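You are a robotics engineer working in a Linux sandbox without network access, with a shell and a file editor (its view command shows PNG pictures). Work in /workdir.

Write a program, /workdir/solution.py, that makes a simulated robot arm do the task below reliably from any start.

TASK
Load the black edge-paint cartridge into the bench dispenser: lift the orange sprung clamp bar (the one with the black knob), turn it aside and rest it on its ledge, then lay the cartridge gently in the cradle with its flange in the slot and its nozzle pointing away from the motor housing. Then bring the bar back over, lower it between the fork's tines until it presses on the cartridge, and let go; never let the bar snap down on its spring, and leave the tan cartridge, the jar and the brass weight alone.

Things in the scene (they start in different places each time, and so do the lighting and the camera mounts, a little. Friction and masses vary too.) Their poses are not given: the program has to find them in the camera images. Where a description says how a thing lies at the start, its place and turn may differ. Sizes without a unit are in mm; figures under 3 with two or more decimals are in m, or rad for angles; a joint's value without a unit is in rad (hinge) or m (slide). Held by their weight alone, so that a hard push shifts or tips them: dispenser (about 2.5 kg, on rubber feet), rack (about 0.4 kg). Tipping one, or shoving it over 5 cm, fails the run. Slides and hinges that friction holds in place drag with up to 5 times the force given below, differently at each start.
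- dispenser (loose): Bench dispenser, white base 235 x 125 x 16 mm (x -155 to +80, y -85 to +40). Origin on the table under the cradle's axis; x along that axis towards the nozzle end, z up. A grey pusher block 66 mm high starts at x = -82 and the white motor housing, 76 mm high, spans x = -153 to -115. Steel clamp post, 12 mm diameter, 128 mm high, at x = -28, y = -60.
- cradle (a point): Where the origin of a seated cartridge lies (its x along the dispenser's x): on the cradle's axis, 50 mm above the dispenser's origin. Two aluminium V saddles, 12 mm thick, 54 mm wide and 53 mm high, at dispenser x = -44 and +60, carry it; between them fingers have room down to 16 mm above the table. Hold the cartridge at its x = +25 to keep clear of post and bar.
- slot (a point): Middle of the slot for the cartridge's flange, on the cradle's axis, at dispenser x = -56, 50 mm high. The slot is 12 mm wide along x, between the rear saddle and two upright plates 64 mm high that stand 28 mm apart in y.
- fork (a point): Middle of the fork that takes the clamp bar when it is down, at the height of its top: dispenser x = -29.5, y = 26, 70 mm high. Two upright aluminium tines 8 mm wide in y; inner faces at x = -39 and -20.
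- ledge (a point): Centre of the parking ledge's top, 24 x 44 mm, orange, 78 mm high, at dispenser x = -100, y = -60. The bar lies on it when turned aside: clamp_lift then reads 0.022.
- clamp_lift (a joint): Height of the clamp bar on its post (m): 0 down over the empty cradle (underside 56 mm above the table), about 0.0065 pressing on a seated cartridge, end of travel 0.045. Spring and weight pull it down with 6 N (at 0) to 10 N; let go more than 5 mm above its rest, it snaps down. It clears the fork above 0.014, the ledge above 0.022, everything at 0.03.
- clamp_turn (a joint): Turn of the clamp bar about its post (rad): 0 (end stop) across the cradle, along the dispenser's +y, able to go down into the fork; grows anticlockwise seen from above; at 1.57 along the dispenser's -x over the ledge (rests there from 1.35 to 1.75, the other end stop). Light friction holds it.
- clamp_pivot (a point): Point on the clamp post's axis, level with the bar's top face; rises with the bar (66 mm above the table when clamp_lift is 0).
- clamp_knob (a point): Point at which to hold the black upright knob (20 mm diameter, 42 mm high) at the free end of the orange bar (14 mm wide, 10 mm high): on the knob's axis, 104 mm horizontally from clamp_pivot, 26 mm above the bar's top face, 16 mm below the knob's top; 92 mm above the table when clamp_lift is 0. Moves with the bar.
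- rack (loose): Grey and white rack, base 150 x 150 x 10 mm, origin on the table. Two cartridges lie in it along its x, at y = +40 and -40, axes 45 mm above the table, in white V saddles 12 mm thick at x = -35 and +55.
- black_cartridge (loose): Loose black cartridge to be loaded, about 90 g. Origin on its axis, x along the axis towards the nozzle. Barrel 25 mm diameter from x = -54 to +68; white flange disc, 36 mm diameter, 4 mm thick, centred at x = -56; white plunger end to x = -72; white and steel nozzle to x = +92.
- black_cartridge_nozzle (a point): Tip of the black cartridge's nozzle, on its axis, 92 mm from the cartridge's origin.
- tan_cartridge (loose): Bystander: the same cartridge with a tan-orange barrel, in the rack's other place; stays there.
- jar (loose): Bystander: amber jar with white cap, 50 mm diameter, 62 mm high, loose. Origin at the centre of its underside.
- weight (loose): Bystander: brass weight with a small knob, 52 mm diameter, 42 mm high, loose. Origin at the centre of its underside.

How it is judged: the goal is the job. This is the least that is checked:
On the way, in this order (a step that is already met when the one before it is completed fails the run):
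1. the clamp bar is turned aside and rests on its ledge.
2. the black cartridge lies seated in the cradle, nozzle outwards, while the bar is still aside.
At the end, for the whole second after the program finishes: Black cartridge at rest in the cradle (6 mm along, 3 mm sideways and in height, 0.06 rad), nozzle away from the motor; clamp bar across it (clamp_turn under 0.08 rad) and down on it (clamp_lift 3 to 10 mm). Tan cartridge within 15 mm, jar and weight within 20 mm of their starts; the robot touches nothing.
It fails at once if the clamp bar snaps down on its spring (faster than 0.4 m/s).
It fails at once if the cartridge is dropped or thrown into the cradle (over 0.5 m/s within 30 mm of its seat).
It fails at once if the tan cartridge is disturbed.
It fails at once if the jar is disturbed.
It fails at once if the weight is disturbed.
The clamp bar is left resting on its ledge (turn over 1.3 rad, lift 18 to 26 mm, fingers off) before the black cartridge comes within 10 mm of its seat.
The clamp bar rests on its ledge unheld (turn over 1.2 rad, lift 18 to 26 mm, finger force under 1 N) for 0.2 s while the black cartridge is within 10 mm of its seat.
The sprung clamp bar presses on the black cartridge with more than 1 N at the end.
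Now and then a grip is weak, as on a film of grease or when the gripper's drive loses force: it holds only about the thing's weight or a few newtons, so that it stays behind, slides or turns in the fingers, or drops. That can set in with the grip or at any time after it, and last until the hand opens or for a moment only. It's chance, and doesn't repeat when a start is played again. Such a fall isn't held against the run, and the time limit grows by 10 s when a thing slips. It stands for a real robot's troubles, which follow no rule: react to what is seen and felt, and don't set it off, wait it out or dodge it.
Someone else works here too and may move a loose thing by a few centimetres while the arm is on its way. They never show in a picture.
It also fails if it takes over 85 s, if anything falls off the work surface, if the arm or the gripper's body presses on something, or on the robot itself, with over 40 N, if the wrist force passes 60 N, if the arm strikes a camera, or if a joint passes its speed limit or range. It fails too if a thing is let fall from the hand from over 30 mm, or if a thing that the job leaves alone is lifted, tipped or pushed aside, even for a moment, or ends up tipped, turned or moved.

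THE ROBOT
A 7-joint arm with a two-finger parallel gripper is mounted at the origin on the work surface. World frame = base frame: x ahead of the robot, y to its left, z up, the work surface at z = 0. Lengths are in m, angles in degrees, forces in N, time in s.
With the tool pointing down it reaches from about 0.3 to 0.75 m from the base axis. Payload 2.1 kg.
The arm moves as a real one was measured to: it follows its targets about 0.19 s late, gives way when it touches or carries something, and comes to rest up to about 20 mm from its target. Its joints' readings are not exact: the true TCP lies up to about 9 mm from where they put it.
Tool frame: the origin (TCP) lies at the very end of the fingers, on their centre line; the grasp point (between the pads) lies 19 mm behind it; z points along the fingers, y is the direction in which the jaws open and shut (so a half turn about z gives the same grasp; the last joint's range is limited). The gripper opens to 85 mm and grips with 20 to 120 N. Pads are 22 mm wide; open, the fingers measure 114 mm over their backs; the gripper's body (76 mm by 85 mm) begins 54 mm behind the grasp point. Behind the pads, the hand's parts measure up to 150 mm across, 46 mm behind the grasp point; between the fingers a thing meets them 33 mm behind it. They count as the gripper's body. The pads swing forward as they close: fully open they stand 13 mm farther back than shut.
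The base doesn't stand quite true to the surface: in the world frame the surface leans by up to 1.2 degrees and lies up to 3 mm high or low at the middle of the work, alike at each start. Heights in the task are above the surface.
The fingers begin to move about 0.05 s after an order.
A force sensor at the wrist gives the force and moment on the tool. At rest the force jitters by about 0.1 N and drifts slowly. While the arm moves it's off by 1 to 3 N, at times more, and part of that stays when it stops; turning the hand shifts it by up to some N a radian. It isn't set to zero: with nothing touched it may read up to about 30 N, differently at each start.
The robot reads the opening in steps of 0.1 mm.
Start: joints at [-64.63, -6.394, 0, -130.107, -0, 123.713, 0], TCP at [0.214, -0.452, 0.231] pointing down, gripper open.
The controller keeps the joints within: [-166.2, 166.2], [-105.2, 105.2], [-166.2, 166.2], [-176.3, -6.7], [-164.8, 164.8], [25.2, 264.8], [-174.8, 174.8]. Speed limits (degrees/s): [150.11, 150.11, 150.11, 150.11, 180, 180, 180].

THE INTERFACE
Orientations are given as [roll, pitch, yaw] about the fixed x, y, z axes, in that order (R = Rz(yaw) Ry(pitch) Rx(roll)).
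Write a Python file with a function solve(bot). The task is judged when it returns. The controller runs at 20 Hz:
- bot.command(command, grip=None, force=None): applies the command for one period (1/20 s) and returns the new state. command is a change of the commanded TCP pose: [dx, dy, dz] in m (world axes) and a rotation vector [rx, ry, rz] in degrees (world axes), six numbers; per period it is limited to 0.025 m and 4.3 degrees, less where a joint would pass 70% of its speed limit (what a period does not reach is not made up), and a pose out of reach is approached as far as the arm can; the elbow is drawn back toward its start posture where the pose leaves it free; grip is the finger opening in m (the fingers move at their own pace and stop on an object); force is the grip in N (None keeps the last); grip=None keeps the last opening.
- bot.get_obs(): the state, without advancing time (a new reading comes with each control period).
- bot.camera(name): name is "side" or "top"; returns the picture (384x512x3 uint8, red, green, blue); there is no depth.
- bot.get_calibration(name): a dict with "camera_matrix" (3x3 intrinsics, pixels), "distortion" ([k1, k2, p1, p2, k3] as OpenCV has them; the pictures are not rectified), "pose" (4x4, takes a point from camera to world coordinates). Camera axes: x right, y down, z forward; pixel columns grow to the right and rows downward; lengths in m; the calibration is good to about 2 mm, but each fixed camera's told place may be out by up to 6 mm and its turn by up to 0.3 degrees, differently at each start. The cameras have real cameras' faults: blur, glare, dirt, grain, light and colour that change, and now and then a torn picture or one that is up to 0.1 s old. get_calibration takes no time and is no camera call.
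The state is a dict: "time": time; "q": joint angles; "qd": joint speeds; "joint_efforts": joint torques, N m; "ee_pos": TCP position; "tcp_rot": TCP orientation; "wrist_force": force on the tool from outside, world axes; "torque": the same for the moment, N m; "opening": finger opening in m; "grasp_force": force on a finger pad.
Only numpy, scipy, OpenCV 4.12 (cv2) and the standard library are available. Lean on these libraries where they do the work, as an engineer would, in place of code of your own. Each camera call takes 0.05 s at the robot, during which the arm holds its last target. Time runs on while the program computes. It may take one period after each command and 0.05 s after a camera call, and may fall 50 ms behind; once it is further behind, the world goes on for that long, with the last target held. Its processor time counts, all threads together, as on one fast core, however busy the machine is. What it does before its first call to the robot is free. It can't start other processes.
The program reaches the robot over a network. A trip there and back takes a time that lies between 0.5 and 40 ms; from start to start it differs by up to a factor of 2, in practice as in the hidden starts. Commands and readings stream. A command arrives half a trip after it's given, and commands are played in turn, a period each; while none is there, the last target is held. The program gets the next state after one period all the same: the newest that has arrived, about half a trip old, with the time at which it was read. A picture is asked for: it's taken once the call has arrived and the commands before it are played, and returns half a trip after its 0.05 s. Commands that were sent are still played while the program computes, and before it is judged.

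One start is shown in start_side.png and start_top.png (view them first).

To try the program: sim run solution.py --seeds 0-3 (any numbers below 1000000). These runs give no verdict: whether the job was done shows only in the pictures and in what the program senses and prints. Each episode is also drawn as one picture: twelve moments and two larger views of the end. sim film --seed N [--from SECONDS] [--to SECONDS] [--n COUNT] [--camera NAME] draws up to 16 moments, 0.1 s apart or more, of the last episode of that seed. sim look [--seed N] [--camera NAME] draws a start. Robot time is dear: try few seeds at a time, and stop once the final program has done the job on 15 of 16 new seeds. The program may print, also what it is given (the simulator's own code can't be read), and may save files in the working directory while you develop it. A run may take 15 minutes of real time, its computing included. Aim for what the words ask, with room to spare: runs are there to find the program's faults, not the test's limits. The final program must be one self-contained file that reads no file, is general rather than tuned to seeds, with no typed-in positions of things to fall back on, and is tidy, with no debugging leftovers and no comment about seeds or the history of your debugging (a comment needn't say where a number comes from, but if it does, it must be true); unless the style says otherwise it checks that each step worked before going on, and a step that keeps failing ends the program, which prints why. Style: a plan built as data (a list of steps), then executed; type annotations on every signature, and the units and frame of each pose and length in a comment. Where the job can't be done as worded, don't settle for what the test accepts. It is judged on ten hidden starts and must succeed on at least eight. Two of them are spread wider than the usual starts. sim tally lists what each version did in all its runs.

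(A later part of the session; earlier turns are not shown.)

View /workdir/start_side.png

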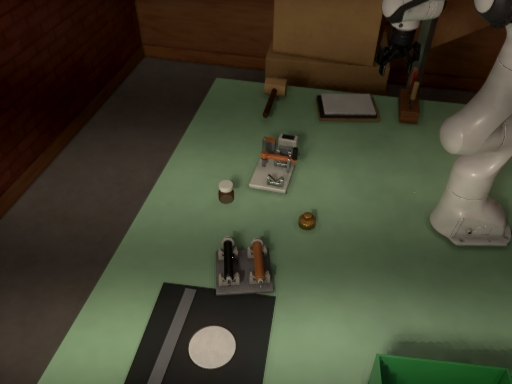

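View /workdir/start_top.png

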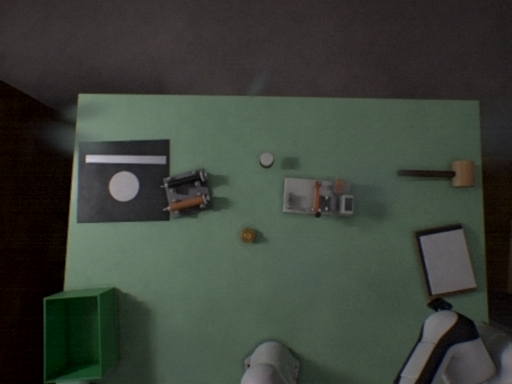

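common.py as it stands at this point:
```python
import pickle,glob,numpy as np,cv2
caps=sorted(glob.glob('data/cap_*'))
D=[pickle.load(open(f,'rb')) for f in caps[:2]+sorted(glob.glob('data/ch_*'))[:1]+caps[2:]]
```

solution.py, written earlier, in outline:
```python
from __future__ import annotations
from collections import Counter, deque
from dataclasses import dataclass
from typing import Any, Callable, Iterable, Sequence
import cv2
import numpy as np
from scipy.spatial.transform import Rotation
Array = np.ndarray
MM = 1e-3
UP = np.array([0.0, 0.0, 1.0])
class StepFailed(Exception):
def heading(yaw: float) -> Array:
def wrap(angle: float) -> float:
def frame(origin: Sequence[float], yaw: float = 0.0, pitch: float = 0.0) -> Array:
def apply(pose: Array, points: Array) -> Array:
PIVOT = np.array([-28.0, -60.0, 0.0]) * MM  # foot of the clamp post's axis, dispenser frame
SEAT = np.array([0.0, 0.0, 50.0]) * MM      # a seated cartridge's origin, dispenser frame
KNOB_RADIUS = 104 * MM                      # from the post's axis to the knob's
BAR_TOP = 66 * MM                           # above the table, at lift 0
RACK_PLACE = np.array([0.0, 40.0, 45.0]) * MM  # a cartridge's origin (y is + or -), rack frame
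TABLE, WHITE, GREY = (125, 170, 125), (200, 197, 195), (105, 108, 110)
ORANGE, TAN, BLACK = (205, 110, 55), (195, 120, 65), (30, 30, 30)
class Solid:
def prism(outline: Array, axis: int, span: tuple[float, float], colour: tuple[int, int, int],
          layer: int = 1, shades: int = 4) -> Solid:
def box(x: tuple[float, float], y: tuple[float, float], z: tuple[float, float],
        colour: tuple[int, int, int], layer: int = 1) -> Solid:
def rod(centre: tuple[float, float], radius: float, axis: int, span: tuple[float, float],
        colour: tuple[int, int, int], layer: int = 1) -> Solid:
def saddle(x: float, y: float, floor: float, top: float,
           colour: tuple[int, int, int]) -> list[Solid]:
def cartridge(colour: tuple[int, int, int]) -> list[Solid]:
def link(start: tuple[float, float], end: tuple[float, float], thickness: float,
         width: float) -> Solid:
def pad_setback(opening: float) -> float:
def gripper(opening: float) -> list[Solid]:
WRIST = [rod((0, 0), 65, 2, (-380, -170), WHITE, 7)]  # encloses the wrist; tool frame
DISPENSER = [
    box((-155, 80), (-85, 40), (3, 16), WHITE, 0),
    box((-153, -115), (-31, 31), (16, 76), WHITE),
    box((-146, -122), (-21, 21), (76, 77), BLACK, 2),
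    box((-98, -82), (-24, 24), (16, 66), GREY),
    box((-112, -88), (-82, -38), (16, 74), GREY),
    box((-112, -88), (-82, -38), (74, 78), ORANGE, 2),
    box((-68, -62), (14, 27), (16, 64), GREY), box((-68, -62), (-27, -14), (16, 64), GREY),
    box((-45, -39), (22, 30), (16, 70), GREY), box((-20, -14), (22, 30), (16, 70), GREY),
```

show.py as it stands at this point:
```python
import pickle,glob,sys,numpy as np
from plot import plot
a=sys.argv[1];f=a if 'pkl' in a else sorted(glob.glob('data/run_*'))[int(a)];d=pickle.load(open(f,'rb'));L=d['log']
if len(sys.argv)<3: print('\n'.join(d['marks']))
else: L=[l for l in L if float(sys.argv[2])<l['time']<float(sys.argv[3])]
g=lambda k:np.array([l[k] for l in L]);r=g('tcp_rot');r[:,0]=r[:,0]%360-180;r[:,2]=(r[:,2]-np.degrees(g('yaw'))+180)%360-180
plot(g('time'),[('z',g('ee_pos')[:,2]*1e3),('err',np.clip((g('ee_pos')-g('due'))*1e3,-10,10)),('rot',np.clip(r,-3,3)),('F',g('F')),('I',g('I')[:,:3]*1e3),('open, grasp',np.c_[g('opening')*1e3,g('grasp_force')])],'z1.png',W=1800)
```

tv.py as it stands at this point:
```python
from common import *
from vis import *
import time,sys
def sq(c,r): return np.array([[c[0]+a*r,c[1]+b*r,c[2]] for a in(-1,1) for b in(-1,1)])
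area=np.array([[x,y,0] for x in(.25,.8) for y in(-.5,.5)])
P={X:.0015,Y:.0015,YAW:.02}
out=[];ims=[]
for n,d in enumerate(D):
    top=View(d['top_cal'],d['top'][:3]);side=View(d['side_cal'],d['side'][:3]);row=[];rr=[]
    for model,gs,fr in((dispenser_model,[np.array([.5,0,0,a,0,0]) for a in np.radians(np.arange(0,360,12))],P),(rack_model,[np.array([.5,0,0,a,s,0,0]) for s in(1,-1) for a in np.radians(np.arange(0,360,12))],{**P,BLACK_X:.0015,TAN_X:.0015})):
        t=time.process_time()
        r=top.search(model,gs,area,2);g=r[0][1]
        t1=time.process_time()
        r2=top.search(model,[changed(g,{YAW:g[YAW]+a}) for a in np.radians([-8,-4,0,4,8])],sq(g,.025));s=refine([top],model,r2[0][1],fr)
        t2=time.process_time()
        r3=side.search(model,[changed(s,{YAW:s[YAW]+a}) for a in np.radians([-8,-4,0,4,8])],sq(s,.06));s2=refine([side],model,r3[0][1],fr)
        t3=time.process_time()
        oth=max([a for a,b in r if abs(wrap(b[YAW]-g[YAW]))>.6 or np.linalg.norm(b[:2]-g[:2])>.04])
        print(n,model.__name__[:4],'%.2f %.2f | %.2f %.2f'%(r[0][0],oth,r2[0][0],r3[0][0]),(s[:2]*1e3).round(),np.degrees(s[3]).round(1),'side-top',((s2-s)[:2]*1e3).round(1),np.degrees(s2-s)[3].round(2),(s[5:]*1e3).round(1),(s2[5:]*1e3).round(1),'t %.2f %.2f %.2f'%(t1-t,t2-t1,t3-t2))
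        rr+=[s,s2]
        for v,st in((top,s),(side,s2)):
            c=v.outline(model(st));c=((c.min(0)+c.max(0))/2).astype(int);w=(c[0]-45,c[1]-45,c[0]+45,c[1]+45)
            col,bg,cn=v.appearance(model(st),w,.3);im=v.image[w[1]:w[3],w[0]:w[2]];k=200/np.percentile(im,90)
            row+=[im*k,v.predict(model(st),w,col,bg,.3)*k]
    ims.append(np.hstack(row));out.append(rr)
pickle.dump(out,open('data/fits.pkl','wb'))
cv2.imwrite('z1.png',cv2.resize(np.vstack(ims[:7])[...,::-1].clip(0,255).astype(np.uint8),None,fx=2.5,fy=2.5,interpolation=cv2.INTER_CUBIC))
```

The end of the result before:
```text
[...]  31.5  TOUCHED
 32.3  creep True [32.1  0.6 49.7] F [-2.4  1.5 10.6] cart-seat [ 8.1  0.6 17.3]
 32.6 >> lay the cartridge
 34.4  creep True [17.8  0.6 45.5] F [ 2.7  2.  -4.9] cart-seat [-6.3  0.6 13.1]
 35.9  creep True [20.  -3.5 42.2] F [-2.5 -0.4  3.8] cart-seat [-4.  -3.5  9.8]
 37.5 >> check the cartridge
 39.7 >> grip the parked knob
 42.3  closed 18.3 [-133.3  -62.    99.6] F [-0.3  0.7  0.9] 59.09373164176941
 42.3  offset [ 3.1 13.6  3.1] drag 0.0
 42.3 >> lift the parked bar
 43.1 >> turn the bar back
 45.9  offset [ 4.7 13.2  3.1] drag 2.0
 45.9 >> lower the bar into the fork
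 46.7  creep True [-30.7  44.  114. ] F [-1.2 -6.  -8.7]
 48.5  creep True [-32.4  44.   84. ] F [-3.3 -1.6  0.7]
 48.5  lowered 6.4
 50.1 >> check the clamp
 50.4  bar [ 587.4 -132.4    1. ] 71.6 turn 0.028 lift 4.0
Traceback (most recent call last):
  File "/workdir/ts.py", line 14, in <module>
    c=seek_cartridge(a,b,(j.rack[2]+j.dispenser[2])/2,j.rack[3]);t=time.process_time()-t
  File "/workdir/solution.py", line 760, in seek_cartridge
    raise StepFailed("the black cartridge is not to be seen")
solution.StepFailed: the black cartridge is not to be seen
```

```bash
cd /workdir; python3 show.py -1 29 38; python3 - <<'E'
import pickle,glob,numpy as np,cv2
from solution import *
d=pickle.load(open(sorted(glob.glob('data/run_*'))[-1],'rb'))
L=[l for l in d['log'] if 30.9<l['time']<33.2];M0=np.mean([l['torque'] for l in d['log'] if 30<l['time']<31],0);Rz=frame((0,0,0),np.radians(71.6))[:3,:3]
for l in L[::2]: print('%.2f'%l['time'],(l['ee_pos']@Rz*1e3).round(1),(l['F']@Rz).round(1),((l['torque']-M0)@Rz).round(2),l['tcp_rot'].round(1),round(l['grasp_force']))
# averaged top-down look at the fixtures, all stored starts
from common import D
F=pickle.load(open('data/fits.pkl','rb'));out=[]
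for k,z,ox in((0,.064,0),(2,.045,5)):
  acc=0
  for dd,f in zip(D,F):
    v=View(dd['top_cal'],dd['top'][:3]);s=f[k];g=np.mgrid[50:-50:-.2,-110:10:.2][::-1].reshape(2,-1).T*1e-3;T=frame(s[:3],s[3])
    if k: T=T@frame((s[6],-s[4]*.04,0))
    p=v.project(apply(T,np.c_[g,np.full(len(g),z)])).reshape(500,600,2).astype(np.float32);im=cv2.remap(v.image,p,None,cv2.INTER_CUBIC);acc=acc+im/im.mean()
  im=(acc/len(D)*110)[...,::-1];im=(im+1.2*(im-cv2.GaussianBlur(im,(0,0),15))).clip(0,255).astype(np.uint8).copy()
  for x in range(-100,10,10): cv2.putText(im,str(x),((x+110)*5-12,12),0,.4,(0,255,255));cv2.line(im,((x+110)*5,15),((x+110)*5,30),(0,255,255))
  for y in range(-40,50,10): cv2.putText(im,str(y),(0,(50-y)*5+4),0,.4,(0,255,255))
  out.append(im)
cv2.imwrite('z2.png',np.hstack(out))
E
```

View /workdir/z2.png

```text
30.93 [  76.8 -597.8   78.3] [-0.6 -0.2 -0.4] [-0.02  0.02  0.02] [ 1.798e+02  1.000e-01 -1.085e+02] 78
31.02 [  77.  -598.2   67.8] [ 0.1 -0.2 -0.4] [-0.   -0.01 -0.01] [ 179.8    0.  -108.4] 78
31.12 [  77.5 -598.5   59.4] [-0.   0.2  0.2] [-0.01  0.01 -0.01] [ 179.8   -0.  -108.4] 78
31.23 [  78.  -598.7   52.9] [ 0.5 -1.1  1.2] [-0.21  0.11  0.09] [ 179.9   -0.  -108.3] 79
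31.56 [  78.4 -599.7   50.3] [0.4 2.6 4.3] [ 0.71  0.13 -0.17] [-179.9   -0.3 -108. ] 79
31.66 [  78.5 -599.7   50.3] [0.1 2.4 4.3] [ 0.68  0.27 -0.19] [-179.9   -0.3 -108. ] 79
31.76 [  78.5 -599.6   50.2] [0.5 1.5 4.8] [ 0.44  0.17 -0.11] [-179.9   -0.2 -108.1] 79
31.86 [  78.5 -599.7   50.1] [0.5 1.2 5.3] [ 0.37  0.16 -0.09] [-180.    -0.  -108.1] 79
31.96 [  78.6 -599.7   50. ] [0.3 1.4 5.6] [ 0.38  0.23 -0.09] [-1.800e+02  1.000e-01 -1.082e+02] 79
32.06 [  78.6 -599.7   49.9] [0.5 1.7 6.4] [ 0.48  0.26 -0.11] [-1.800e+02  1.000e-01 -1.082e+02] 79
32.16 [  78.9 -599.7   49. ] [0.8 2.2 8.1] [ 0.67  0.32 -0.16] [-1.800e+02  1.000e-01 -1.082e+02] 79
32.26 [  79.2 -599.9   47.6] [ 0.7  2.7 10.6] [ 0.83  0.47 -0.19] [-179.9    0.  -108.3] 79
32.36 [  79.4 -600.    46.5] [ 0.6  3.1 12.2] [ 0.97  0.61 -0.24] [-179.9   -0.  -108.3] 79
32.46 [  79.2 -600.3   47.7] [0.5 4.4 9. ] [ 1.25  0.5  -0.29] [-1.799e+02 -1.000e-01 -1.083e+02] 79
32.56 [  78.7 -600.4   49.6] [1.  3.3 5.9] [ 1.03  0.2  -0.23] [-1.800e+02 -1.000e-01 -1.084e+02] 79
32.66 [  78.6 -600.4   49.8] [0.7 3.1 5.5] [ 0.91  0.21 -0.2 ] [-180.    -0.  -108.4] 79
32.76 [  78.6 -600.4   49.8] [0.9 3.3 5.9] [ 0.98  0.15 -0.23] [ 180.     0.  -108.4] 79
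32.86 [  78.6 -600.3   49.7] [-0.  -0.2  0.1] [ 0.9   0.15 -0.21] [ 180.    -0.  -108.4] 79
32.96 [  78.6 -600.2   49.6] [ 1.1 -0.5  1. ] [ 0.75 -0.11 -0.18] [ 1.800e+02  1.000e-01 -1.084e+02] 79
33.06 [  78.5 -600.2   49.5] [ 1.4 -1.2  1.8] [ 0.57 -0.27 -0.14] [ 179.9    0.3 -108.5] 79
33.16 [  78.4 -600.2   49.4] [ 2.  -1.4  2. ] [ 0.62 -0.32 -0.15] [ 179.9    0.3 -108.5] 79
```

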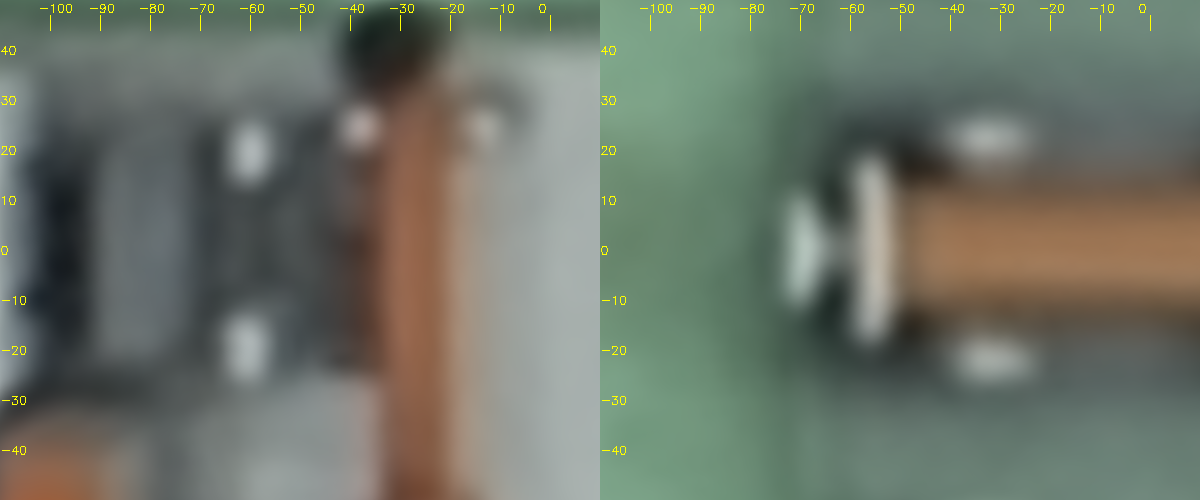

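```bash
cd /workdir; python3 show.py -1 7 37; python3 - <<'E'
import pickle,glob,numpy as np,cv2
from solution import *
rows=[]
for k in(-2,-1):
  d=pickle.load(open(sorted(glob.glob('data/run_*'))[k],'rb'));I=[]
  for st,ar,im,j in [d['views'][i] for i in(2,5,7,8)]:
    v=View(j['calibration']['side'],[im]*3);off=j['pick_offset'] if st['ee_pos'][1]>.1 else j['offset'];T=frame(st['ee_pos']+off);T[:3,:3]=Rotation.from_euler('xyz',st['tcp_rot'],degrees=True).as_matrix()
    u,w=v.project(T[None,:3,3])[0].astype(int);W=(u-32,w-42,u+32,w+42);im=cv2.resize((v.image[W[1]:W[3],W[0]:W[2],::-1]/255)**.7*255,None,fx=7,fy=7,interpolation=cv2.INTER_CUBIC).clip(0,255).astype(np.uint8)
    for sc,col in(([(gripper(st['opening']),T)],(0,0,255)),([(BLACK_CARTRIDGE,T@j['held'])]*(j['place']=='hand'),(255,255,0)),(dispenser_model(j['dispenser']),(255,0,0))):
      c=np.zeros(im.shape[:2],np.uint8)
      for p,_,_ in v.polygons(sc): fill(c,p,W,7,255)
      im[cv2.morphologyEx(c,cv2.MORPH_GRADIENT,np.ones((2,2)))>0]=col
    I.append(im)
  rows.append(np.hstack(I))
cv2.imwrite('z2.png',np.vstack(rows))
E
```

View /workdir/z2.png

View /workdir/z1.png

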